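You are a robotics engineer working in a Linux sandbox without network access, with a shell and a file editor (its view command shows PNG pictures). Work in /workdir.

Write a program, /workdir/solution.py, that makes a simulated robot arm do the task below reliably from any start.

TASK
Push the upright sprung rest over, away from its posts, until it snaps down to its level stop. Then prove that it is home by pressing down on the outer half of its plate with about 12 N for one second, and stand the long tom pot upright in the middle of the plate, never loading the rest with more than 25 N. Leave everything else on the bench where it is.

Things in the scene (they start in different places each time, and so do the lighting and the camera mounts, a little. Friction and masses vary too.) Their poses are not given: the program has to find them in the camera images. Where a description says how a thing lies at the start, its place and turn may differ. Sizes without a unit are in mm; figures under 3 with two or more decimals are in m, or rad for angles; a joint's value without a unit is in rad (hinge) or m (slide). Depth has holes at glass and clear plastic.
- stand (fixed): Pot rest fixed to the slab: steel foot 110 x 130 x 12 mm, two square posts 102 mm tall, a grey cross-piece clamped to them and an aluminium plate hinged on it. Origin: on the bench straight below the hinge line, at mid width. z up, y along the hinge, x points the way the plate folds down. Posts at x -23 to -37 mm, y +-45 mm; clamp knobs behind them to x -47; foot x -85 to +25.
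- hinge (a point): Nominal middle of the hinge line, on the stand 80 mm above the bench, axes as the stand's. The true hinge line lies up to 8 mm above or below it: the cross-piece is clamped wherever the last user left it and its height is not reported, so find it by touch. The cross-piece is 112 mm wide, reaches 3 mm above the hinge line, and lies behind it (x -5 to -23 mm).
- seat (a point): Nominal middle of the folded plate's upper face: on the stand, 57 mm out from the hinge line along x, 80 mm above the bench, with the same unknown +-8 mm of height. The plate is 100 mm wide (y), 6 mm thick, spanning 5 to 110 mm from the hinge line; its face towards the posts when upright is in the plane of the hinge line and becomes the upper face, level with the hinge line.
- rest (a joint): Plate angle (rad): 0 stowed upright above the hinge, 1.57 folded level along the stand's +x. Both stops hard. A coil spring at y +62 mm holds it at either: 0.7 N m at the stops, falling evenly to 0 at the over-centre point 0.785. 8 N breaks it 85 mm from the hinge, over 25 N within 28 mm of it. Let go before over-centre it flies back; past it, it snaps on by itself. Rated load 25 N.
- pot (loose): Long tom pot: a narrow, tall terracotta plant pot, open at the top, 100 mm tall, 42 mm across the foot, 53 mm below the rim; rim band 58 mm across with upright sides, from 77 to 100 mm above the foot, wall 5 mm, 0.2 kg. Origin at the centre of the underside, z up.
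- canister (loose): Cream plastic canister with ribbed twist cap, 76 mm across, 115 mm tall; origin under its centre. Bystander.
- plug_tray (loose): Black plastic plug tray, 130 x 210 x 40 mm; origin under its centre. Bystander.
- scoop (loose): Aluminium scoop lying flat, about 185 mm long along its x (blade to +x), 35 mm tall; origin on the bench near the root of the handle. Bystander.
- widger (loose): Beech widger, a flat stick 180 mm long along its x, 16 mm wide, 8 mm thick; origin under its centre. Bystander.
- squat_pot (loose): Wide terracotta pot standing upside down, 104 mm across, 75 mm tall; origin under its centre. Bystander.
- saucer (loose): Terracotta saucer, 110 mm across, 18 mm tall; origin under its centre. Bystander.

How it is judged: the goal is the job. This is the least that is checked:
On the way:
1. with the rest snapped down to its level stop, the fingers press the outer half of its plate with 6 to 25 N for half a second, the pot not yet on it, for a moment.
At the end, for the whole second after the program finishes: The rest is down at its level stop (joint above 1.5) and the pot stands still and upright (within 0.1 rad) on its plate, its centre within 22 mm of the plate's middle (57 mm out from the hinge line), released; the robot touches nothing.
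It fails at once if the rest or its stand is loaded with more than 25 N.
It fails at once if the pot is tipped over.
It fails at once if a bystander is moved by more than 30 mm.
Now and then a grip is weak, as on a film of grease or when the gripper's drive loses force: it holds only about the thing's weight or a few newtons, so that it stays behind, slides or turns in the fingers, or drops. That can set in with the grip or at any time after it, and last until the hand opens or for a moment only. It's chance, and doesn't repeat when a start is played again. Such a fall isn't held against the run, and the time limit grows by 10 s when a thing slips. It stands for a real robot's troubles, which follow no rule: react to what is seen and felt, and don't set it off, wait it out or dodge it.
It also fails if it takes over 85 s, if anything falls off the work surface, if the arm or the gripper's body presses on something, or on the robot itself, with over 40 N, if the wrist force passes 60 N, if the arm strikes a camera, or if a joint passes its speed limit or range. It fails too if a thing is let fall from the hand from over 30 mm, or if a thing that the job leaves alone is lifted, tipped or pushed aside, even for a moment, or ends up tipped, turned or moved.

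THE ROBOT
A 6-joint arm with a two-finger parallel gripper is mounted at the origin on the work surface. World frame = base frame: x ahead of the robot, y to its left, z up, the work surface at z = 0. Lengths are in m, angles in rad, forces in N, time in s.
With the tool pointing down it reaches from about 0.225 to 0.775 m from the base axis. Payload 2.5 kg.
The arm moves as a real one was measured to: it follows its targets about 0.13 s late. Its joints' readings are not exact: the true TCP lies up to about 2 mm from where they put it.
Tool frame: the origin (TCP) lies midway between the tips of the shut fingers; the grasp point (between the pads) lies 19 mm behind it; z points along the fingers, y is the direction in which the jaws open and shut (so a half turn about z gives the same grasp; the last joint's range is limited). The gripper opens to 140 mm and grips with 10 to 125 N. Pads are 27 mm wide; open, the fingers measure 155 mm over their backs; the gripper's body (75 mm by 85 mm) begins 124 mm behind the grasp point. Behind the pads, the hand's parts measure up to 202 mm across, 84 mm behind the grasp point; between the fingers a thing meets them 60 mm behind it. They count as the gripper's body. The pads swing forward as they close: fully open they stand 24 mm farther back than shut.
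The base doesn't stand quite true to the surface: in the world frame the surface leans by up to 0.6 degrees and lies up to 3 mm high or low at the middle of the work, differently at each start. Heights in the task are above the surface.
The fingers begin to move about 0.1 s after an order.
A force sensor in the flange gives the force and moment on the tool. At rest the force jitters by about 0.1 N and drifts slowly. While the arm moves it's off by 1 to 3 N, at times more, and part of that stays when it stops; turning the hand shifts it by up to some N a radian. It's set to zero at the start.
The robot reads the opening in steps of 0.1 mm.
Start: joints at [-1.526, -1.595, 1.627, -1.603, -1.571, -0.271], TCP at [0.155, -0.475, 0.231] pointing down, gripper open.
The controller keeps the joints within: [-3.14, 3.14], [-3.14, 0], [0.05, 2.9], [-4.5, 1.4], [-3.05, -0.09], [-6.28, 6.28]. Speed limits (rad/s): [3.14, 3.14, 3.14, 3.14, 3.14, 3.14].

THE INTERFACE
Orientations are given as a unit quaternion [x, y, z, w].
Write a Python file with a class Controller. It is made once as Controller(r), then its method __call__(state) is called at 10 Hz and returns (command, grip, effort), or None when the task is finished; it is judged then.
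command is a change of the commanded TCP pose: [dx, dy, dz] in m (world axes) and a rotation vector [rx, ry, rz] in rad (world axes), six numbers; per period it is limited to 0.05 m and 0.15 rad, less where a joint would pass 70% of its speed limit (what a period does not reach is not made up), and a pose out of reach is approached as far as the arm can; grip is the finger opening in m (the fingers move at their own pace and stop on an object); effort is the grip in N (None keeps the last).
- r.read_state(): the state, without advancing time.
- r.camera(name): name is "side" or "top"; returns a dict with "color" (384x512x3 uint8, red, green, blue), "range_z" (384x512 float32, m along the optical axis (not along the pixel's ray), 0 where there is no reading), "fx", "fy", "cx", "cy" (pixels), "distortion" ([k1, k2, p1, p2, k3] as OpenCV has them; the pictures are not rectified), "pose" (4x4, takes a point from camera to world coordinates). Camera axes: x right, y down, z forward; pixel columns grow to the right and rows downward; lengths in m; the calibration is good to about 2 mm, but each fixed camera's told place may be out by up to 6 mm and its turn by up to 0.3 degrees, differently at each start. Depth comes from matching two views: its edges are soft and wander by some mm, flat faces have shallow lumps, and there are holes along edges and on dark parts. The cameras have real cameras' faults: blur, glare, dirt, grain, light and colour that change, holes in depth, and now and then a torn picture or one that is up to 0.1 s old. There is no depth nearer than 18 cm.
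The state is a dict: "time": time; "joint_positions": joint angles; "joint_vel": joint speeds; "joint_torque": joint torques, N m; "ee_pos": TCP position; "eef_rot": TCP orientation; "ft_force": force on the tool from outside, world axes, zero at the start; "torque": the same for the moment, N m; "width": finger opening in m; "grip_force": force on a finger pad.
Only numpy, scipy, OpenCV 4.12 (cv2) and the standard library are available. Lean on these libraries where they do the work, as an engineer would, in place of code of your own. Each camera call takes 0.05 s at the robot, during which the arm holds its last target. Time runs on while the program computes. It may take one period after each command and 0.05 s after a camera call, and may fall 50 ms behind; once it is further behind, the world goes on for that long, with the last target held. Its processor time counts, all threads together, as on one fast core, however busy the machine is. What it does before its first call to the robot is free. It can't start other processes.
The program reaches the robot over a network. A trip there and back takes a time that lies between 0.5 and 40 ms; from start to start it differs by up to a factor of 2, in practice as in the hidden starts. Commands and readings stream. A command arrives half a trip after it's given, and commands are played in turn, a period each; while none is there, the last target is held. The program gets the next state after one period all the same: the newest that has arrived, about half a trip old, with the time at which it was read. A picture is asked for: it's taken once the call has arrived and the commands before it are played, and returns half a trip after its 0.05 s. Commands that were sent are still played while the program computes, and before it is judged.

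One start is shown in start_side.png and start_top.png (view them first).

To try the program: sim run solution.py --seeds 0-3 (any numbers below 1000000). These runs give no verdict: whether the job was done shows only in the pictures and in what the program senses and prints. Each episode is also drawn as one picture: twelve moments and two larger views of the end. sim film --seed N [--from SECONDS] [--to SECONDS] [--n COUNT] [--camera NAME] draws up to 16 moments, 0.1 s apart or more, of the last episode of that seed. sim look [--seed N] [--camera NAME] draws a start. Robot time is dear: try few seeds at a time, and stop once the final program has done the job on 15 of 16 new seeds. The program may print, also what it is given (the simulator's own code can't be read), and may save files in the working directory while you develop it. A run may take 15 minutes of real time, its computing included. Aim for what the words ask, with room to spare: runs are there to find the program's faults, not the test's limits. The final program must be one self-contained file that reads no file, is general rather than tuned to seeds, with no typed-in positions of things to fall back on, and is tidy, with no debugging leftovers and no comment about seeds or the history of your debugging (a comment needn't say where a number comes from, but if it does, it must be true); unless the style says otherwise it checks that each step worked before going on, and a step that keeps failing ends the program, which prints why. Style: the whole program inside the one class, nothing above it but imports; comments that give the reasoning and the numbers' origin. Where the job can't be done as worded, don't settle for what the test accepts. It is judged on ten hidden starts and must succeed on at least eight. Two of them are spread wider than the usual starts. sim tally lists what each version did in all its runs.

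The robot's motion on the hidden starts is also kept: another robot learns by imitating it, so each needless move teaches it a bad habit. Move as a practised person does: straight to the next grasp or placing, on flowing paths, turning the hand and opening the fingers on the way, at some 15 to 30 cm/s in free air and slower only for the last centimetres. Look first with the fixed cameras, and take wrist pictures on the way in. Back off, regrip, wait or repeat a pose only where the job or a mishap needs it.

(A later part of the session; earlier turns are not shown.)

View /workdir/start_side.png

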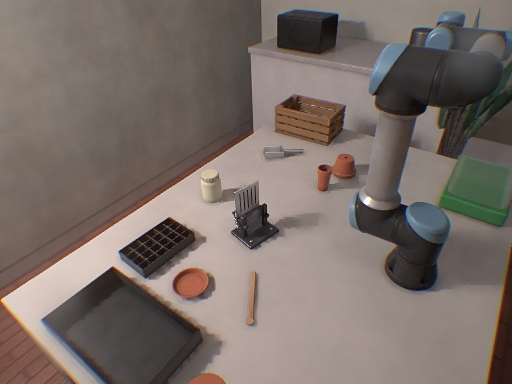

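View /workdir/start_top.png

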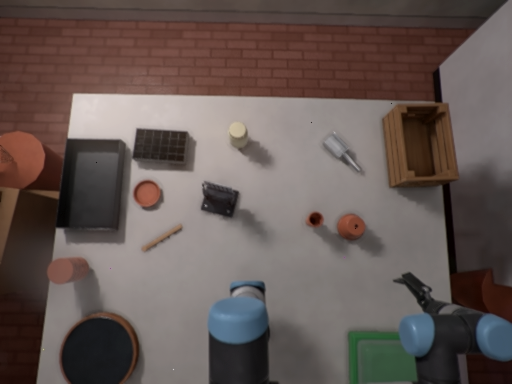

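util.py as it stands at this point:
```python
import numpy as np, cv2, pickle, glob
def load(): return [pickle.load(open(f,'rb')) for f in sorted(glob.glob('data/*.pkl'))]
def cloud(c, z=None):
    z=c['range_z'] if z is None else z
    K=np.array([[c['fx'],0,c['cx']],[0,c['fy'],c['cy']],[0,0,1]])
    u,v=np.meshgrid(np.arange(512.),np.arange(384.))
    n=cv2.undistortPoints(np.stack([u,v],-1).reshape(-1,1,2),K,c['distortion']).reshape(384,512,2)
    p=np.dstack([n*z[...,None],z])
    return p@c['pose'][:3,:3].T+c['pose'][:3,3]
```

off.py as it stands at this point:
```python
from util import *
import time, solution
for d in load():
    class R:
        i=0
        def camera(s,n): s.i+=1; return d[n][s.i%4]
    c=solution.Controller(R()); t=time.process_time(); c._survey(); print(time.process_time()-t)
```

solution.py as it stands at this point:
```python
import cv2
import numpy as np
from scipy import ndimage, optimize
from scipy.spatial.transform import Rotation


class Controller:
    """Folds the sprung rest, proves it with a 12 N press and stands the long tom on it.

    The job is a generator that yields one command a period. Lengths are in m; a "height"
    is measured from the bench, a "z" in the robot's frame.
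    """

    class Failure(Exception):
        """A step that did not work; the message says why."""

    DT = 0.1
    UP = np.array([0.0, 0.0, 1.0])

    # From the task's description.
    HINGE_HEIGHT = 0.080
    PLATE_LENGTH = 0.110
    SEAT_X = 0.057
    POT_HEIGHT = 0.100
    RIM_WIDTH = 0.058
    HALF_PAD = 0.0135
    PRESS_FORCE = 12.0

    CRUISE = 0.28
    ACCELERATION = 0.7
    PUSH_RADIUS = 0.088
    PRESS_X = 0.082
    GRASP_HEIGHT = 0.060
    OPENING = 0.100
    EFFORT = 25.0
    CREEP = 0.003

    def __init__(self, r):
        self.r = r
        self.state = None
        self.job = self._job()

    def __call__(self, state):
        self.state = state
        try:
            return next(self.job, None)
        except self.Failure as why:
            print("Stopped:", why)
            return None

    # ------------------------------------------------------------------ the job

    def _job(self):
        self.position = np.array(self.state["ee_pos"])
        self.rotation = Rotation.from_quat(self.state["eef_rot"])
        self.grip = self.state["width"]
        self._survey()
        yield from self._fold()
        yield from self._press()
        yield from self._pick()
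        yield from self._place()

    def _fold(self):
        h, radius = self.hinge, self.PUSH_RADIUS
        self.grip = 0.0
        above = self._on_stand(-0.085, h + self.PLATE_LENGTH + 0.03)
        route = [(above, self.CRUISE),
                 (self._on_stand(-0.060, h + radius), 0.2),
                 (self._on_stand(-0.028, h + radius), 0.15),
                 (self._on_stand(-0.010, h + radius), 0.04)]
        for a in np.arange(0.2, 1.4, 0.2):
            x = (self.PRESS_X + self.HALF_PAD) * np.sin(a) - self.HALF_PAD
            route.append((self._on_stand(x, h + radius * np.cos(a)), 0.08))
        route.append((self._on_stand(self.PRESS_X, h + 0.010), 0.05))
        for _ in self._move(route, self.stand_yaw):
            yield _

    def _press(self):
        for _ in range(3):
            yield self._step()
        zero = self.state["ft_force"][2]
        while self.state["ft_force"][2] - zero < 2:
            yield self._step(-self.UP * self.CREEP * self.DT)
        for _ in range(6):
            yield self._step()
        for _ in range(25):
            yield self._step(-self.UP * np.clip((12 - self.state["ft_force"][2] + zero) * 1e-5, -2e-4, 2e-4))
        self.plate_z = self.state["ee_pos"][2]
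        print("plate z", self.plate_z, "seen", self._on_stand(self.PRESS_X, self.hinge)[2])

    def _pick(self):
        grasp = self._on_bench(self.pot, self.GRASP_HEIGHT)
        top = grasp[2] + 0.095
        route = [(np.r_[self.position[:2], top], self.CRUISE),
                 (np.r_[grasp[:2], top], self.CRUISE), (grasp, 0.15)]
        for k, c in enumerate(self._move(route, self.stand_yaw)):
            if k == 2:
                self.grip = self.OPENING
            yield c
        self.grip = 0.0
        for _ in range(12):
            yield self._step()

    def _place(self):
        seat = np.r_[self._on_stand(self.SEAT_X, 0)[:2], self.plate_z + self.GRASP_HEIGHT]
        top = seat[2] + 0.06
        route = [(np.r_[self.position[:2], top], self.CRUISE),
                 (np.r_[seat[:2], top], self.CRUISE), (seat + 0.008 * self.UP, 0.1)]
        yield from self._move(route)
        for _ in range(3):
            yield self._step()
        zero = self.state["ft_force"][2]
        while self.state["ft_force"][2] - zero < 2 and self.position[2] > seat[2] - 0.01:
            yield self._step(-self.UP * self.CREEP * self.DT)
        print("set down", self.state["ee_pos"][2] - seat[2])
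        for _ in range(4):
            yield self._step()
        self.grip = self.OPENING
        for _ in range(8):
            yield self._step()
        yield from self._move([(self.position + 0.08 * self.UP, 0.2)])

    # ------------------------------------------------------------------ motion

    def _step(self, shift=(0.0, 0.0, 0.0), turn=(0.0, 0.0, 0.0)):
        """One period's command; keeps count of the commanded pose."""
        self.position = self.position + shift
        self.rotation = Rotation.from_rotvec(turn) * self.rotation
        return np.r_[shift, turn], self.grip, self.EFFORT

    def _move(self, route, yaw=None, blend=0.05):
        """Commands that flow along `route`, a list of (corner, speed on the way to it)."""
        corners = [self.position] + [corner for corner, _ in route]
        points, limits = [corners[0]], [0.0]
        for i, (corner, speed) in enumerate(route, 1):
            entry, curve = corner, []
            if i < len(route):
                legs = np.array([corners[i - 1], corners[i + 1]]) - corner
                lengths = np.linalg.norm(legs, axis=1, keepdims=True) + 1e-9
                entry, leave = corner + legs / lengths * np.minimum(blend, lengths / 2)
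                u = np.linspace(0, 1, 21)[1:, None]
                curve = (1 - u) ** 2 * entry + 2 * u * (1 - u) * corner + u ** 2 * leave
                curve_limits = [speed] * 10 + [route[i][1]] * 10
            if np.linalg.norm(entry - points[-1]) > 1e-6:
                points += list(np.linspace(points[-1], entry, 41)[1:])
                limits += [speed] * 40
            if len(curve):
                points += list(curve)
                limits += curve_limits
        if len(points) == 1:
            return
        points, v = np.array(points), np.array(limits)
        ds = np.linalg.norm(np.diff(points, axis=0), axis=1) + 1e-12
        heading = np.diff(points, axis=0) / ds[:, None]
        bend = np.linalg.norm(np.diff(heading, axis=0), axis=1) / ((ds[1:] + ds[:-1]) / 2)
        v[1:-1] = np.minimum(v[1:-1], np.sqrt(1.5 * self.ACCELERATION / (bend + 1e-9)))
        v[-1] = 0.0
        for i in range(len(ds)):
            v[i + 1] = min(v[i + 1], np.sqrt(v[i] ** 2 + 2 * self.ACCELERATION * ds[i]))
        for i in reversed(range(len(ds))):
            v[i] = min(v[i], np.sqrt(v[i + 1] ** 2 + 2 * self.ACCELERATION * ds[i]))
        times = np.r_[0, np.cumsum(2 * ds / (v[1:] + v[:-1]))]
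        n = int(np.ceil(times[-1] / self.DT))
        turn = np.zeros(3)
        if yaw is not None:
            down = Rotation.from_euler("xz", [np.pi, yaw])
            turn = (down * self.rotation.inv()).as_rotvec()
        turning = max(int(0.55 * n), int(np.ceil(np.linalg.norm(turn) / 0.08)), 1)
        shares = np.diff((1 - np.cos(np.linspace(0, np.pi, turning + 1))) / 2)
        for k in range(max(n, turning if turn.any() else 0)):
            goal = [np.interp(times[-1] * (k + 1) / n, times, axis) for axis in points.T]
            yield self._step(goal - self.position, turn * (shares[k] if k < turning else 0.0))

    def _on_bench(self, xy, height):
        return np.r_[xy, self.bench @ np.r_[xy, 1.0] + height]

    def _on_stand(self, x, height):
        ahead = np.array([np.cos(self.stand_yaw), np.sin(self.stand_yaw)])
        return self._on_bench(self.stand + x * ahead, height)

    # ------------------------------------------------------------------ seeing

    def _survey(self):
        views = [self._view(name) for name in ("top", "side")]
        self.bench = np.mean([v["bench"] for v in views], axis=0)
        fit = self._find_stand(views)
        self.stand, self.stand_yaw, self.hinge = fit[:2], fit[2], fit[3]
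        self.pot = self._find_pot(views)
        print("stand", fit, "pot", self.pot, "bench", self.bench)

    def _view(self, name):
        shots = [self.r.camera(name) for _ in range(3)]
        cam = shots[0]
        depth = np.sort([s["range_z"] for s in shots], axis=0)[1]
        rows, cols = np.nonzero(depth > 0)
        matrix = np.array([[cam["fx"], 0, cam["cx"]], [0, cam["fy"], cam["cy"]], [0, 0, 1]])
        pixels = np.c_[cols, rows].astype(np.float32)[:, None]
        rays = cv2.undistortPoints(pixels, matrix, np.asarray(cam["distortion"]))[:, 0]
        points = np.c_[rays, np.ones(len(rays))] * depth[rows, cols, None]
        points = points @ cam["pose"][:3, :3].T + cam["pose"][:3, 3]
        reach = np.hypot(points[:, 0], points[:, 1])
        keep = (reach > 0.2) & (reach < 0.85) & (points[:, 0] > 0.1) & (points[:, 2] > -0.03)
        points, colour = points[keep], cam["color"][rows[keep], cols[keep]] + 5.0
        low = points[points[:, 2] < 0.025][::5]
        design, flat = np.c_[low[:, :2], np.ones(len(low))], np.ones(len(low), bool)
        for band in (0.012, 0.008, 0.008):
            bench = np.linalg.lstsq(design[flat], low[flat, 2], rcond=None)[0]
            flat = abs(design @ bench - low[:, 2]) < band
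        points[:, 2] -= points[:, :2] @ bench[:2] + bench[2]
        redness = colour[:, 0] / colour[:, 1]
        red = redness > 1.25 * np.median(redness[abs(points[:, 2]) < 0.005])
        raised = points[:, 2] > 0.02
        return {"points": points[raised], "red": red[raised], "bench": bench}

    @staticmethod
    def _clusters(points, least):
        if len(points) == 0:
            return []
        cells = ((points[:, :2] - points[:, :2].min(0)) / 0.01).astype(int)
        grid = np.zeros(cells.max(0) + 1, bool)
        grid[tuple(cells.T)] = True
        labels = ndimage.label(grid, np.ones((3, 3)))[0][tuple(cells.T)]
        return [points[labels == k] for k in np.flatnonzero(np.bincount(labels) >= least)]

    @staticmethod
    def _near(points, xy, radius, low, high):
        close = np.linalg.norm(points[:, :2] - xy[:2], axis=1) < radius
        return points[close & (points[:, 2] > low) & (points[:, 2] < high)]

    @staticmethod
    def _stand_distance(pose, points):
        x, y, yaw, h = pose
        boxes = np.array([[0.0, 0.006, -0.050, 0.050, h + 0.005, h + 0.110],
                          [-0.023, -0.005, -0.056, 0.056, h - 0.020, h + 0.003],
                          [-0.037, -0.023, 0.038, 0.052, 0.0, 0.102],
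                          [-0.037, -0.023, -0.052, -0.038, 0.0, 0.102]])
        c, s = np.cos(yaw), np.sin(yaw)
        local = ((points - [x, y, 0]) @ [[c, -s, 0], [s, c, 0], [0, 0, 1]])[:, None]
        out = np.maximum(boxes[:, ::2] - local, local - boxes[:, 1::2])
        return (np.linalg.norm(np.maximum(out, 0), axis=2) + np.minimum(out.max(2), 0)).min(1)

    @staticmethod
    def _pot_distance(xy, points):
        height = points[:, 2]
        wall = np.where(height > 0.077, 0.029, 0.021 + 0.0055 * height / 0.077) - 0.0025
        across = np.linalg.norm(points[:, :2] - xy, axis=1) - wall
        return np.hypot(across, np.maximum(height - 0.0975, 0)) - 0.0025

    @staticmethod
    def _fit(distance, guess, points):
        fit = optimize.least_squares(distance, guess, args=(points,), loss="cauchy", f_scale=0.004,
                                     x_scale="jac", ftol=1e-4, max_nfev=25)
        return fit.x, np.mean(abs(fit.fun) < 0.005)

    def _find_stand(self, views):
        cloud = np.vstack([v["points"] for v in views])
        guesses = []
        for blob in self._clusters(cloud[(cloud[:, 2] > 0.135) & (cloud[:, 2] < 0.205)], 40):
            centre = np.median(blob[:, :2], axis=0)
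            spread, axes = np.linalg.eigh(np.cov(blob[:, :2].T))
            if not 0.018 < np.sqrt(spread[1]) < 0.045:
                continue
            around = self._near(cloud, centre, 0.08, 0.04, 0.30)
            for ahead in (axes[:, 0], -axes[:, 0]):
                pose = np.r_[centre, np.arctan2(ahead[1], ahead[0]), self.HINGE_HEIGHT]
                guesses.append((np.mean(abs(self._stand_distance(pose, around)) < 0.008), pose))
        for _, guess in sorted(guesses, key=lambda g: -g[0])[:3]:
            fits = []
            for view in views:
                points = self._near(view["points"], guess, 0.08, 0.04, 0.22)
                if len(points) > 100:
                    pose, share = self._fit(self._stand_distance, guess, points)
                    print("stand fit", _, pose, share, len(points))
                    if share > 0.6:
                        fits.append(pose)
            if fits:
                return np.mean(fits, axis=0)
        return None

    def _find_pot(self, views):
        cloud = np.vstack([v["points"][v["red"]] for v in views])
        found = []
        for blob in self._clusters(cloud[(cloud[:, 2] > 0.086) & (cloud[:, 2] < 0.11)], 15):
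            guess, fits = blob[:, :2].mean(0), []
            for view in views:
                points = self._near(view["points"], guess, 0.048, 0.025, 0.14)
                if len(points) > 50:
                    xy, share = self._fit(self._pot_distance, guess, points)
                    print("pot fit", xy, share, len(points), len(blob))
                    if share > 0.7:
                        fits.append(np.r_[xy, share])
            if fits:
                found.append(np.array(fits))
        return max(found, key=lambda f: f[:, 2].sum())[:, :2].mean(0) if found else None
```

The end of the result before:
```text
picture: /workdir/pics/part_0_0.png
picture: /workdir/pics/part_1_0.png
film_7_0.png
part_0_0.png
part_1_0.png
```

```bash
cd /workdir; cat > solution.py <<'E'
import cv2
import numpy as np
from scipy import ndimage, optimize
from scipy.spatial.transform import Rotation


class Controller:
    """Folds the sprung rest, proves it with a 12 N press and stands the long tom on it.

    The job is a generator that yields one command a period. Lengths are in m. A "height"
    is measured from the bench, a "z" in the robot's frame. The hand points down throughout.
    """

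    class Failure(Exception):
        """A step that did not work; the message says why."""

    DT = 0.1
    UP = np.array([0.0, 0.0, 1.0])
    CAMERAS = ("top", "side")

    # From the task's description.
    HINGE_HEIGHT = 0.080
    PLATE_LENGTH = 0.110
    SEAT_X = 0.057
    POT_HEIGHT = 0.100
    RIM_WIDTH = 0.058
    HALF_PAD = 0.0135
    PRESS_FORCE = 12.0

    # Free-air motion, within the 15 to 30 cm/s asked for.
    CRUISE = 0.28
    ACCELERATION = 0.7

    # At 88 mm the spring's 0.7 N m takes 8 N, and 22 mm of plate remain beyond the fingers.
    PUSH_RADIUS = 0.088
    # The outer half of the plate runs from 57 to 110 mm; the 27 mm tips lie wholly on it.
    PRESS_X = 0.082
    # Backing off at this force leaves room for the arm's lag below the rated 25 N.
    FORCE_GUARD = 17.0

    # Pressing on the plate measured about 14 N per mm of command, felt some two periods
    # late. Creeping 0.4 mm a period therefore ends a touch near 12 N at the most.
    STIFFNESS = 14000.0
    CREEP = 0.004

    # TCP above the pot's foot: the rim band (77 to 100 mm) lies well inside the pads.
    GRASP_HEIGHT = 0.060
    # 21 mm to spare on either side of the rim, twice the cameras' worst error.
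    OPENING = 0.100
    # Several times the pot's 2 N, yet light enough to let it slide if it lands early.
    EFFORT = 12.0

    def __init__(self, r):
        self.r = r
        self.state = None
        self.calibration = {}
        self.job = self._job()

    def __call__(self, state):
        self.state = state
        try:
            return next(self.job, None)
        except self.Failure as why:
            print("Stopped:", why)
            return None

    # ------------------------------------------------------------------ the job

    def _job(self):
        self.position = np.array(self.state["ee_pos"])
        self.rotation = Rotation.from_quat(self.state["eef_rot"])
        self.grip = self.state["width"]
        pot = self._survey()

        for tries_left in (1, 0):
            try:
                yield from self._fold()
                yield from self._press()
                break
            except self.Failure as why:
                yield from self._rise(self._on_stand(0, self.hinge + self.PLATE_LENGTH + 0.03)[2])
                if not tries_left:
                    raise
                print("Trying again:", why)

        for _ in range(4):
            try:
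                yield from self._pick(pot)
                yield from self._carry(pot)
                yield from self._set_down()
            except self.Failure as why:
                print("Mishap:", why)
            yield from self._let_go()
            pot = yield from self._look_for_pot()
            off = np.linalg.norm(pot[:2] - self._on_stand(self.SEAT_X, 0)[:2])
            if pot[2] > 0 and off < 0.015:
                print(f"Done: the pot stands {off * 1000:.0f} mm from the middle of the plate.")
                return
        raise self.Failure("the pot is still not in the middle of the plate after four tries")

    def _fold(self):
        """Come in behind the plate with shut fingers and follow its swing down.

        The fingers' leading edge keeps to an arc about the hinge, so it hardly slides on
        the plate. The plate snaps away half way, and the same arc runs on to the press.
        """
        h, radius = self.hinge, self.PUSH_RADIUS
        self.grip = 0.0
        route = [(self._on_stand(-0.090, h + self.PLATE_LENGTH + 0.03), self.CRUISE),
                 (self._on_stand(-0.062, h + radius), 0.2),
                 (self._on_stand(-0.026, h + radius), 0.15),
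                 (self._on_stand(-0.010, h + radius), 0.05)]
        for angle in np.arange(0.2, 1.3, 0.2):
            x = (self.PRESS_X + self.HALF_PAD) * np.sin(angle) - self.HALF_PAD
            route.append((self._on_stand(x, h + radius * np.cos(angle)), 0.09))
        # Stop short by more than the plate's seen height can be out; touch finds the rest.
        route.append((self._on_stand(self.PRESS_X, h + 0.010), 0.07))

        # Turning the hand shifts the force reading, so its zero is renewed until the
        # fingers are 35 mm from the plate's plane, low behind it.
        zero, pushing = self.state["ft_force"], False
        touch_point = self._on_stand(-self.HALF_PAD, h + radius)
        for command in self._move(route, self.stand_yaw):
            yield command
            pushing = pushing or np.linalg.norm(self.state["ee_pos"] - touch_point) < 0.035
            if np.linalg.norm(self.state["ft_force"] - zero) > self.FORCE_GUARD:
                yield self._recoil()
                raise self.Failure("the fingers met more resistance than the spring gives")
            if not pushing:
                zero = 0.7 * zero + 0.3 * self.state["ft_force"]

    def _press(self):
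        """Find the folded plate by touch and hold 12 N on it for a second."""
        seen_z = self._on_stand(self.PRESS_X, self.hinge)[2]
        zero = yield from self._creep(seen_z - 0.014)
        if zero is None:
            raise self.Failure("the plate was not felt at its level stop")
        touch_z = self.state["ee_pos"][2]
        # The last two steps have not shown in the force yet: allow for them.
        unfelt, held = [self.CREEP * self.DT] * 2, []
        for _ in range(50):
            force = self.state["ft_force"][2] - zero
            held = held + [force] if abs(force - self.PRESS_FORCE) < 1.5 else []
            if len(held) > 1.0 / self.DT:
                break
            coming = force + self.STIFFNESS * (0.5 * unfelt[0] + unfelt[1])
            step = np.clip(0.5 * (self.PRESS_FORCE - coming) / self.STIFFNESS, -5e-4, 3e-4)
            unfelt = [unfelt[1], step]
            yield self._step(-step * self.UP)
        else:
            raise self.Failure("the press did not settle at 12 N")
        self.plate_z = self.state["ee_pos"][2]
        if touch_z - self.plate_z > 0.003:
            raise self.Failure("the plate gave way under the press")
        print(f"The rest is home: it bore {np.mean(held):.1f} N for a second.")

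    def _pick(self, pot):
        """Go over to the pot (x, y, height of its foot), opening on the way, and grip its rim."""
        grasp = self._on_bench(pot[:2], pot[2] + self.GRASP_HEIGHT)
        top = max(self._clear_z(pot[:2], 0.08), grasp[2] + 0.06, self.position[2] - 0.03) + 0.025
        route = [(np.r_[self.position[:2], top], self.CRUISE),
                 (np.r_[grasp[:2], top], self.CRUISE), (grasp, 0.16)]
        zero, start_z = None, self.position[2]
        for command in self._move(route, self._grasp_yaw(pot)):
            yield command
            if self.state["ee_pos"][2] > start_z + 0.002:
                self.grip = self.OPENING
            if zero is None and np.linalg.norm(self.position[:2] - pot[:2]) < 0.02:
                zero = self.state["ft_force"][2]
            if zero is not None and self.state["ft_force"][2] - zero > 10.0:
                yield self._recoil()
                raise self.Failure("the fingers landed on something beside the pot")
        # The fingers' delay and travel take about as long as the arm needs to arrive.
        self.grip = 0.0
        for _ in range(10):
            width = self.state["width"]
            yield self._step()
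            if self._holding() and abs(self.state["width"] - width) < 0.001:
                return
        raise self.Failure("no firm grip on the pot's rim")

    def _carry(self, pot):
        """Bring the pot over the seat, high enough to clear the plate even if it has slid."""
        seat = self._on_stand(self.SEAT_X, 0)[:2]
        hover = self.plate_z + 0.035 + self.GRASP_HEIGHT
        top = max(hover, self._clear_z(seat, 0.05) + 0.025 + self.GRASP_HEIGHT)
        route = [(np.r_[self.position[:2], top], self.CRUISE), (np.r_[seat, top], self.CRUISE)]
        if top > hover + 0.005:
            route.append((np.r_[seat, hover], 0.15))
        for command in self._move(route):
            yield command
            if self.state["width"] < self.RIM_WIDTH - 0.008:
                raise self.Failure("the pot slipped out of the fingers")

    def _set_down(self):
        """Lower the pot until the plate takes its weight."""
        hang = self._hang()
        seat = np.r_[self.position[:2], self.plate_z + hang]
        for command in self._move([(seat + 0.007 * self.UP, 0.1)]):
            yield command
        yield from self._creep(self.plate_z + self.GRASP_HEIGHT - 0.010)
        print("set down", self.state["ee_pos"][2] - self.plate_z - self.GRASP_HEIGHT, "hang", hang)

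    def _let_go(self):
        """Open, and lift the fingertips 30 mm clear of where the rim would be."""
        self.grip = self.OPENING
        for _ in range(8):
            if self.state["width"] > self.RIM_WIDTH + 0.012:
                break
            yield self._step()
        yield from self._rise(self.position[2] + self.POT_HEIGHT - self.GRASP_HEIGHT + 0.03)

    def _look_for_pot(self):
        """Where the pot stands now; the arm moves aside only if it hides the pot."""
        pot = self._find_pot([self._view("side", 1)], (self.hinge, 0.0))
        if pot is None:
            aside = Rotation.from_euler("z", -0.6).apply(self.position)
            aside[2] = max(aside[2], 0.25)
            yield from self._move([(np.r_[self.position[:2], aside[2]], self.CRUISE),
                                   (aside, self.CRUISE)])
            pot = self._find_pot([self._view(name, 3) for name in self.CAMERAS], (self.hinge, 0.0))
        if pot is None:
            raise self.Failure("the pot is not seen standing, on the plate or on the bench")
        return pot

    def _holding(self):
        return (abs(self.state["width"] - self.RIM_WIDTH) < 0.006
                and self.state["grip_force"] > 0.6 * self.EFFORT)

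    # ------------------------------------------------------------------ motion

    def _step(self, shift=(0.0, 0.0, 0.0), turn=(0.0, 0.0, 0.0)):
        """One period's command; keeps count of the commanded pose."""
        self.position = self.position + shift
        self.rotation = Rotation.from_rotvec(turn) * self.rotation
        return np.r_[shift, turn], self.grip, self.EFFORT

    def _recoil(self):
        """Take back the motion that is commanded but not yet made, and 2 mm more."""
        back = self.state["ee_pos"] - self.position
        length = np.linalg.norm(back) + 1e-9
        return self._step(back / length * min(length + 0.002, 0.045))

    def _rise(self, z):
        if z > self.position[2] + 0.001:
            yield from self._move([(np.r_[self.position[:2], z], self.CRUISE)])

    def _creep(self, lowest_z):
        """Sink until something is felt. Returns the force reading in free air, or None.

        The sensor's offset changes with every move, so the zero is the median of the
        latest free readings. Those of the first periods still hold the arm's braking.
        """
        readings = []
        while self.position[2] > lowest_z:
            force = self.state["ft_force"][2]
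            if readings:
                zero = np.median(readings[-7:])
                if force - zero > (1.5 if len(readings) > 4 else 4.0):
                    return zero
            readings.append(force)
            yield self._step(-self.UP * self.CREEP * self.DT)
        return None

    def _move(self, route, yaw=None):
        """Commands that flow along `route`, turning the hand to `yaw` early on the way.

        `route` is a list of (corner, speed on the way to it).
        """
        points, v = self._round_corners(route)
        legs = np.diff(points, axis=0)
        ds = np.linalg.norm(legs, axis=1) + 1e-12
        # Slow down for bends, then for the braking and speeding up that they need.
        bend = np.linalg.norm(np.diff(legs / ds[:, None], axis=0), axis=1) * 2 / (ds[1:] + ds[:-1])
        v[1:-1] = np.minimum(v[1:-1], np.sqrt(1.5 * self.ACCELERATION / (bend + 1e-9)))
        v[0] = v[-1] = 0.0
        for i in range(len(ds)):
            v[i + 1] = min(v[i + 1], np.sqrt(v[i] ** 2 + 2 * self.ACCELERATION * ds[i]))
        for i in reversed(range(len(ds))):
            v[i] = min(v[i], np.sqrt(v[i + 1] ** 2 + 2 * self.ACCELERATION * ds[i]))
        times = np.r_[0, np.cumsum(2 * ds / (v[1:] + v[:-1]))]

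        turn = np.zeros(3)
        if yaw is not None:
            turn = (Rotation.from_euler("xz", [np.pi, yaw]) * self.rotation.inv()).as_rotvec()
        # The turn is eased in and out and peaks under 0.13 rad a period (the limit is 0.15).
        least = int(np.ceil(np.linalg.norm(turn) / 0.08))
        periods = max(int(np.ceil(times[-1] / self.DT)), int(np.ceil(least / 0.7)), 1)
        turning = max(int(0.5 * periods), least, 1)
        turned = (1 - np.cos(np.pi * np.minimum(np.arange(periods + 1) / turning, 1))) / 2
        for k, share in enumerate(np.diff(turned), 1):
            goal = [np.interp(times[-1] * k / periods, times, axis) for axis in points.T]
            yield self._step(goal - self.position, turn * share)

    def _round_corners(self, route, blend=0.05):
        """The route as close points with a speed limit each, its corners cut by parabolas."""
        corners = np.array([self.position] + [corner for corner, _ in route])
        points, limits = [corners[0]], [0.0]
        u = np.linspace(0, 1, 21)[1:, None]
        for i, (corner, speed) in enumerate(route, 1):
            entry = leave = corner
            if i < len(route):
                legs = corners[[i - 1, i + 1]] - corner
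                lengths = np.linalg.norm(legs, axis=1, keepdims=True) + 1e-9
                entry, leave = corner + legs / lengths * np.minimum(blend, lengths / 2)
            if np.linalg.norm(entry - points[-1]) > 1e-6:
                points.extend(np.linspace(points[-1], entry, 41)[1:])
                limits += [speed] * 40
            if np.linalg.norm(leave - entry) > 1e-6:
                points.extend((1 - u) ** 2 * entry + 2 * u * (1 - u) * corner + u ** 2 * leave)
                limits += [speed] * 10 + [route[i][1]] * 10
        return np.array(points), np.array(limits)

    # ------------------------------------------------------------------ geometry

    def _on_bench(self, xy, height):
        return np.r_[xy, self.bench @ np.r_[xy, 1.0] + height]

    def _on_stand(self, x, height):
        """The point `x` out from the hinge line, at mid width."""
        ahead = np.array([np.cos(self.stand_yaw), np.sin(self.stand_yaw)])
        return self._on_bench(self.stand + x * ahead, height)

    @staticmethod
    def _segment_distance(points, a, b):
        """Distance in plan from each point to the segment from a to b."""
        along = np.clip((points[:, :2] - a) @ (b - a) / ((b - a) @ (b - a) + 1e-12), 0, 1)
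        return np.linalg.norm(points[:, :2] - a - along[:, None] * (b - a), axis=1)

    def _clear_z(self, goal, half_width):
        """z of the tallest thing in the lane from the hand to `goal`."""
        lane = self._segment_distance(self.obstacles, self.position[:2], goal) < half_width
        heights = np.sort(np.r_[np.zeros(4), self.obstacles[lane, 2]])
        # The three highest points may be strays.
        return self._on_bench(goal, heights[-4])[2]

    def _grasp_yaw(self, pot):
        """The least turn of the hand that keeps the open fingers clear of the pot's neighbours."""
        tall = self._near(self.obstacles, pot, 0.15, pot[2] + self.GRASP_HEIGHT - 0.015, 0.2)
        heading = self.rotation.apply([1.0, 0.0, 0.0])
        options = []
        for turn in np.radians(np.arange(-90, 91, 10)):
            yaw = np.arctan2(heading[1], heading[0]) + turn
            # The fingers' backs are 58 mm out and the links above them somewhat more.
            jaw = 0.065 * np.array([-np.sin(yaw), np.cos(yaw)])
            gaps = self._segment_distance(tall, pot[:2] - jaw, pot[:2] + jaw)
            gap = np.sort(np.r_[gaps, np.ones(3)])[2]
            options.append((min(gap, 0.04) - 0.002 * abs(turn), yaw))
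        return max(options)[1]

    # ------------------------------------------------------------------ seeing

    def _survey(self):
        """Find the bench, the stand and the obstacles; returns the pot's place."""
        for _ in range(3):
            self.calibration = {}
            views = [self._view(name, 3) for name in self.CAMERAS]
            stand, pot = self._find_stand(views), self._find_pot(views, (0.0,))
            if stand is not None and pot is not None:
                break
        else:
            raise self.Failure("cannot find the " + ("upright rest" if stand is None else "pot"))
        places, self.stand_yaw, self.hinge = stand
        # Each camera is some mm out. Take their mean, and from now on move what either
        # sees by its difference from that mean.
        self.stand = np.nanmean(places, axis=0)
        for name, view, place in zip(self.CAMERAS, views, places):
            self.calibration[name] = view["bench"], np.nan_to_num(self.stand - place)
        self.bench = np.mean([view["bench"] for view in views], axis=0)
        # The bench is within 3 mm of z = 0 at the middle of the work, which is better than
        # the cameras know it: believe only a third of the offset they see there.
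        self.bench[2] -= 2 / 3 * self._on_bench((self.stand + pot[:2]) / 2, 0.0)[2]

        # Obstacles: all but the pot, the robot, and the plate, which is about to fold.
        # The side camera's depth smears sideways at edges, so only the top one is used.
        points = views[0]["points"]
        points = points[(points[:, 2] < 0.2) & (np.linalg.norm(points[:, :2] - pot[:2], axis=1) > 0.045)]
        on_stand = np.linalg.norm(points[:, :2] - self.stand, axis=1) < 0.085
        self.obstacles = points[~(on_stand & (points[:, 2] > 0.105))]
        print("stand", places, self.stand_yaw, self.hinge, "pot", pot, [v["bench"] for v in views])
        return pot

    def _view(self, name, count):
        """What stands on the bench as points (x, y, height), and which of them are terracotta."""
        shots = [self.r.camera(name) for _ in range(count)]
        cam = shots[0]
        # The median of three pictures outvotes a torn one and fills stray holes.
        depth = np.sort([shot["range_z"] for shot in shots], axis=0)[count // 2]
        rows, cols = np.nonzero(depth > 0)
        matrix = np.array([[cam["fx"], 0, cam["cx"]], [0, cam["fy"], cam["cy"]], [0, 0, 1]])
        pixels = np.c_[cols, rows].astype(np.float32)[:, None]
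        rays = cv2.undistortPoints(pixels, matrix, np.asarray(cam["distortion"]))[:, 0]
        points = np.c_[rays, np.ones(len(rays))] * depth[rows, cols, None]
        points = points @ cam["pose"][:3, :3].T + cam["pose"][:3, 3]
        reach = np.hypot(points[:, 0], points[:, 1])
        keep = (reach > 0.2) & (reach < 0.85) & (points[:, 0] > 0.1) & (points[:, 2] > -0.03)
        points, rows, cols = points[keep], rows[keep], cols[keep]

        # Heights are taken from the bench as this camera sees it, which cancels its tilt.
        bench, shift = self.calibration.get(name) or (self._fit_bench(points), 0.0)
        points[:, 2] -= points[:, :2] @ bench[:2] + bench[2]
        points[:, :2] += shift
        # Redness is judged against the grey bench, whatever the colour of the light.
        colour = sum(shot["color"][rows, cols] / count for shot in shots) + 5.0
        redness = colour[:, 0] / colour[:, 1]
        red = redness > 1.25 * np.median(redness[abs(points[:, 2]) < 0.005])
        raised = points[:, 2] > 0.02
        return {"points": points[raised], "red": red[raised], "bench": bench}

    @staticmethod
    def _fit_bench(points):
        """(a, b, c) of the plane z = a x + b y + c, refitted without what lies on it."""
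        low = points[points[:, 2] < 0.025][::5]
        design, flat = np.c_[low[:, :2], np.ones(len(low))], np.ones(len(low), bool)
        for band in (0.012, 0.008, 0.008):
            plane = np.linalg.lstsq(design[flat], low[flat, 2], rcond=None)[0]
            flat = abs(design @ plane - low[:, 2]) < band
        return plane

    @staticmethod
    def _clusters(points, least):
        """Groups of at least `least` points that touch on a 10 mm plan grid."""
        if len(points) == 0:
            return []
        cells = ((points[:, :2] - points[:, :2].min(0)) / 0.01).astype(int)
        grid = np.zeros(cells.max(0) + 1, bool)
        grid[tuple(cells.T)] = True
        labels = ndimage.label(grid, np.ones((3, 3)))[0][tuple(cells.T)]
        return [points[labels == k] for k in np.flatnonzero(np.bincount(labels) >= least)]

    @staticmethod
    def _near(points, xy, radius, low, high):
        close = np.linalg.norm(points[:, :2] - xy[:2], axis=1) < radius
        return points[close & (points[:, 2] > low) & (points[:, 2] < high)]

    @staticmethod
    def _stand_distance(points, x, y, yaw, h):
        """Distance from the upright plate, cross-piece and posts, with the hinge at height h."""
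        boxes = np.array([[0.0, 0.006, -0.050, 0.050, h + 0.005, h + 0.110],
                          [-0.023, -0.005, -0.056, 0.056, h - 0.020, h + 0.003],
                          [-0.037, -0.023, 0.038, 0.052, 0.0, 0.102],
                          [-0.037, -0.023, -0.052, -0.038, 0.0, 0.102]])
        c, s = np.cos(yaw), np.sin(yaw)
        local = ((points - [x, y, 0]) @ [[c, -s, 0], [s, c, 0], [0, 0, 1]])[:, None]
        out = np.maximum(boxes[:, ::2] - local, local - boxes[:, 1::2])
        return (np.linalg.norm(np.maximum(out, 0), axis=2) + np.minimum(out.max(2), 0)).min(1)

    @staticmethod
    def _pot_distance(points, x, y):
        """Distance from the 5 mm wall of a pot that stands at height 0."""
        height = points[:, 2]
        wall = np.where(height > 0.077, 0.029, 0.021 + 0.0055 * height / 0.077) - 0.0025
        across = np.linalg.norm(points[:, :2] - [x, y], axis=1) - wall
        return np.hypot(across, np.maximum(height - 0.0975, 0)) - 0.0025

    @staticmethod
    def _fit(distance, guess, clouds):
        """Fit a shape to each camera's points: a place per camera, the other parameters shared.

        Returns the places (NaN where a camera does not confirm the shape), the shared
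        parameters, and the summed shares of points within 5 mm of the shape.
        """
        n = 2 * len(clouds)

        def errors(q):
            return [distance(c, *q[2 * i:2 * i + 2], *q[n:]) for i, c in enumerate(clouds)]

        # The Cauchy loss ignores the points that depth smears between an edge and the bench.
        q = optimize.least_squares(lambda q: np.concatenate(errors(q)),
                                   np.r_[np.tile(guess[:2], len(clouds)), guess[2:]],
                                   loss="cauchy", f_scale=0.004, ftol=1e-4, max_nfev=25,
                                   x_scale=0.01).x
        shares = np.array([np.mean(abs(e) < 0.005) if len(e) > 50 else 0.0 for e in errors(q)])
        # The right shape scored over 0.8 in trials, other things on the bench under 0.5.
        good = shares > 0.65
        return np.where(good[:, None], q[:n].reshape(-1, 2), np.nan), q[n:], shares[good].sum()

    def _find_stand(self, views):
        """(place per camera, yaw, hinge height), or None."""
        cloud = np.vstack([view["points"] for view in views])
        guesses = []
        # The upright plate is the one thin, 100 mm wide thing that is taller than the canister.
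        for blob in self._clusters(cloud[(cloud[:, 2] > 0.135) & (cloud[:, 2] < 0.205)], 40):
            centre = np.median(blob[:, :2], axis=0)
            spread, axes = np.linalg.eigh(np.cov(blob[:, :2].T))
            if not 0.018 < np.sqrt(spread[1]) < 0.045:
                continue
            around = self._near(cloud, centre, 0.08, 0.04, 0.30)
            hinge = np.percentile(blob[:, 2], 97) - self.PLATE_LENGTH
            # The posts tell which way it folds: try them on both sides.
            for ahead in (axes[:, 0], -axes[:, 0]):
                pose = np.r_[centre, np.arctan2(ahead[1], ahead[0]), hinge]
                guesses.append((np.mean(abs(self._stand_distance(around, *pose)) < 0.008), pose))
        for _, guess in sorted(guesses, key=lambda g: -g[0])[:3]:
            clouds = [self._near(view["points"], guess, 0.08, 0.04, 0.22) for view in views]
            places, (yaw, hinge), score = self._fit(self._stand_distance, guess, clouds)
            if score > 0 and abs(hinge - self.HINGE_HEIGHT) < 0.014:
                return places, yaw, np.clip(hinge, self.HINGE_HEIGHT - 0.008, self.HINGE_HEIGHT + 0.008)
        return None

    def _find_pot(self, views, levels):
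        """(x, y, height of the foot) of the pot standing at one of the `levels`, or None."""
        best, best_score = None, 0.0
        for level in levels:
            lowered = [view["points"][view["red"]] - level * self.UP for view in views]
            cloud = np.vstack(lowered)
            # Its rim is terracotta and stands above the squat pot's 75 mm.
            for blob in self._clusters(cloud[(cloud[:, 2] > 0.086) & (cloud[:, 2] < 0.11)], 10):
                guess = blob[:, :2].mean(0)
                clouds = [self._near(points, guess, 0.052, 0.015, 0.14) for points in lowered]
                if max(map(len, clouds)) > 50:
                    places, _, score = self._fit(self._pot_distance, guess, clouds)
                    if score > best_score:
                        best, best_score = np.r_[np.nanmean(places, axis=0), level], score
        return best

    def _hang(self):
        """How far the pot's foot hangs below the TCP; more than as gripped if it has slid."""
        view = self._view("side", 1)
        tcp = self.r.read_state()["ee_pos"]
        height = self.hinge + tcp[2] - self.plate_z
        points = self._near(view["points"][view["red"]], tcp, 0.04, self.hinge - 0.005, height + 0.05)
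        print("hang pts", len(points), height - np.percentile(points[:, 2], [0, 1, 2, 5, 50, 95, 98]))
        return self.GRASP_HEIGHT
E
cat > off.py <<'E'
from util import *
import time, solution
np.set_printoptions(precision=4,suppress=True,linewidth=200)
for d in load():
    class R:
        i=0
        def camera(s,n): s.i+=1; return d[n][s.i%4]
    c=solution.Controller(R()); t=time.process_time(); c._survey(); print(time.process_time()-t)
E
OMP_NUM_THREADS=1 python3 off.py
sed -i 's/^import pickle as _p, time as _t/import pickle as _p, time as _t\nnp.set_printoptions(precision=4,suppress=True,linewidth=200)/; s/if out is None: print(s.fn);/if out is None: print("plate err", getattr(s,"plate_z",0)-s._on_stand(s.PRESS_X,s.hinge)[2], getattr(s,"plate_z",0));/' wrap.txt
cat solution.py wrap.txt > dev.py; sim run dev.py --seeds 1-4
```

```text
stand [[0.5006 0.1776]
 [0.5007 0.1835]] -0.2589444368898635 0.08015505349556501 pot [ 0.6244 -0.094   0.    ] [array([0.0059, 0.0085, 0.0021]), array([ 0.0092,  0.0108, -0.0045])]
0.15421786499999995
stand [[ 0.557  -0.1826]
 [ 0.5524 -0.181 ]] 0.08085114407872246 0.07294094047663782 pot [0.5557 0.1568 0.    ] [array([ 0.0105,  0.0003, -0.0051]), array([ 0.0145, -0.    , -0.0046])]
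0.13052320000000006
stand [[0.5559 0.0875]
 [0.5498 0.0849]] -0.34251277633215715 0.08438709652507664 pot [ 0.512 -0.083  0.   ] [array([0.0004, 0.0077, 0.007 ]), array([-0.0013,  0.0099, -0.0052])]
0.17202087599999993
stand [[ 0.5773 -0.1525]
 [ 0.579  -0.1628]] 0.29184272299247316 0.07200000000000001 pot [0.5982 0.2419 0.    ] [array([-0.009 ,  0.0053, -0.0016]), array([-0.0078,  0.0007,  0.0022])]
0.14948734900000005
stand [[ 0.4106 -0.2118]
 [ 0.4123 -0.2143]] -0.15145191789449725 0.08760488017524312 pot [0.5896 0.1842 0.    ] [array([ 0.0004,  0.0101, -0.0008]), array([ 0.0047,  0.0143, -0.0052])]
0.14007310200000012
stand [[0.5445 0.1239]
 [0.5463 0.1236]] -0.2837029344779079 0.07880425165772226 pot [ 0.5679 -0.1068  0.    ] [array([-0.0063, -0.0008,  0.0031]), array([-0.0052,  0.0027, -0.0015])]
0.16071799499999995
seed 1: ran (18.51 s, 0.07 s of it while the program computed)
  peaks (forces smoothed over 0.04 s; joint_speed as a share of its limit): {'wrist_N': 12.78, 'joint_speed': 0.2}
  printed:
    stand [[ 0.5777 -0.1523]
     [ 0.5788 -0.163 ]] 0.28692480939745163 0.07200000000000001 pot [0.599  0.2415 0.    ] [array([-0.009 ,  0.0054, -0.0017]), array([-0.0077,  0.0007,  0.0022])]
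    logs/1799214050318313970.pkl
    The rest is home: it bore 11.4 N for a second.
    hang pts 187 [ 0.0738  0.073   0.0708  0.0617  0.0109 -0.0424 -0.0445]
    set down -0.00011777266334167535 hang 0.06
    Done: the pot stands 3 mm from the middle of the plate.
    plate err 0.001982764385572322 0.07137330926281668
seed 2: ran (18.68 s, 0.06 s of it while the program computed)
  peaks (forces smoothed over 0.04 s; joint_speed as a share of its limit): {'wrist_N': 13.27, 'joint_speed': 0.29}
  printed:
    stand [[0.5001 0.1773]
     [0.5005 0.1835]] -0.2620098112752052 0.08014451615752594 pot [ 0.6253 -0.0941  0.    ] [array([0.0059, 0.0084, 0.0021]), array([ 0.0099,  0.0108, -0.0046])]
    logs/1799214050236382328.pkl
    The rest is home: it bore 11.5 N for a second.
    hang pts 431 [ 0.0838  0.0621  0.0575  0.0487 -0.0168 -0.0383 -0.0427]
    set down 0.0014195449413362538 hang 0.06
    Done: the pot stands 3 mm from the middle of the plate.
    plate err 0.00037445093061529156 0.08295681564334353
seed 3: ran (18.85 s, 0.07 s of it while the program computed)
  peaks (forces smoothed over 0.04 s; joint_speed as a share of its limit): {'wrist_N': 13.5, 'joint_speed': 0.2}
  printed:
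    stand [[ 0.5572 -0.1826]
     [ 0.5527 -0.1811]] 0.07518648519372774 0.07219514595011974 pot [0.5561 0.1568 0.    ] [array([ 0.0105,  0.0004, -0.0051]), array([ 0.0143, -0.0001, -0.0046])]
    logs/1799214050257814751.pkl
    The rest is home: it bore 11.5 N for a second.
    hang pts 227 [ 0.0863  0.0781  0.0699  0.0583 -0.0002 -0.0379 -0.0424]
    set down 0.0019235670654502712 hang 0.06
    Done: the pot stands 3 mm from the middle of the plate.
    plate err -0.0015956941953903514 0.072263977576177
seed 4: ran (18.09 s, 0.11 s of it while the program computed)
  peaks (forces smoothed over 0.04 s; joint_speed as a share of its limit): {'wrist_N': 12.97, 'joint_speed': 0.26}
  printed:
    stand [[0.5447 0.1239]
     [0.5467 0.1239]] -0.28014896296965264 0.07826888539006005 pot [ 0.5696 -0.1047  0.    ] [array([-0.0065, -0.0009,  0.0033]), array([-0.0052,  0.0027, -0.0015])]
    logs/1799214050327733593.pkl
    The rest is home: it bore 11.4 N for a second.
    hang pts 403 [ 0.092   0.0691  0.0623  0.0493 -0.0207 -0.0435 -0.0474]
    set down -0.0037672835282122202 hang 0.06
    Done: the pot stands 2 mm from the middle of the plate.
    plate err 0.0057241069052286625 0.0829128863921098
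seed 1 drawn, picture: /workdir/pics/film_11_1.png
seed 2 drawn, picture: /workdir/pics/film_11_2.png
seed 3 drawn, picture: /workdir/pics/film_11_3.png
seed 4 drawn, picture: /workdir/pics/film_11_4.png
4 run
```

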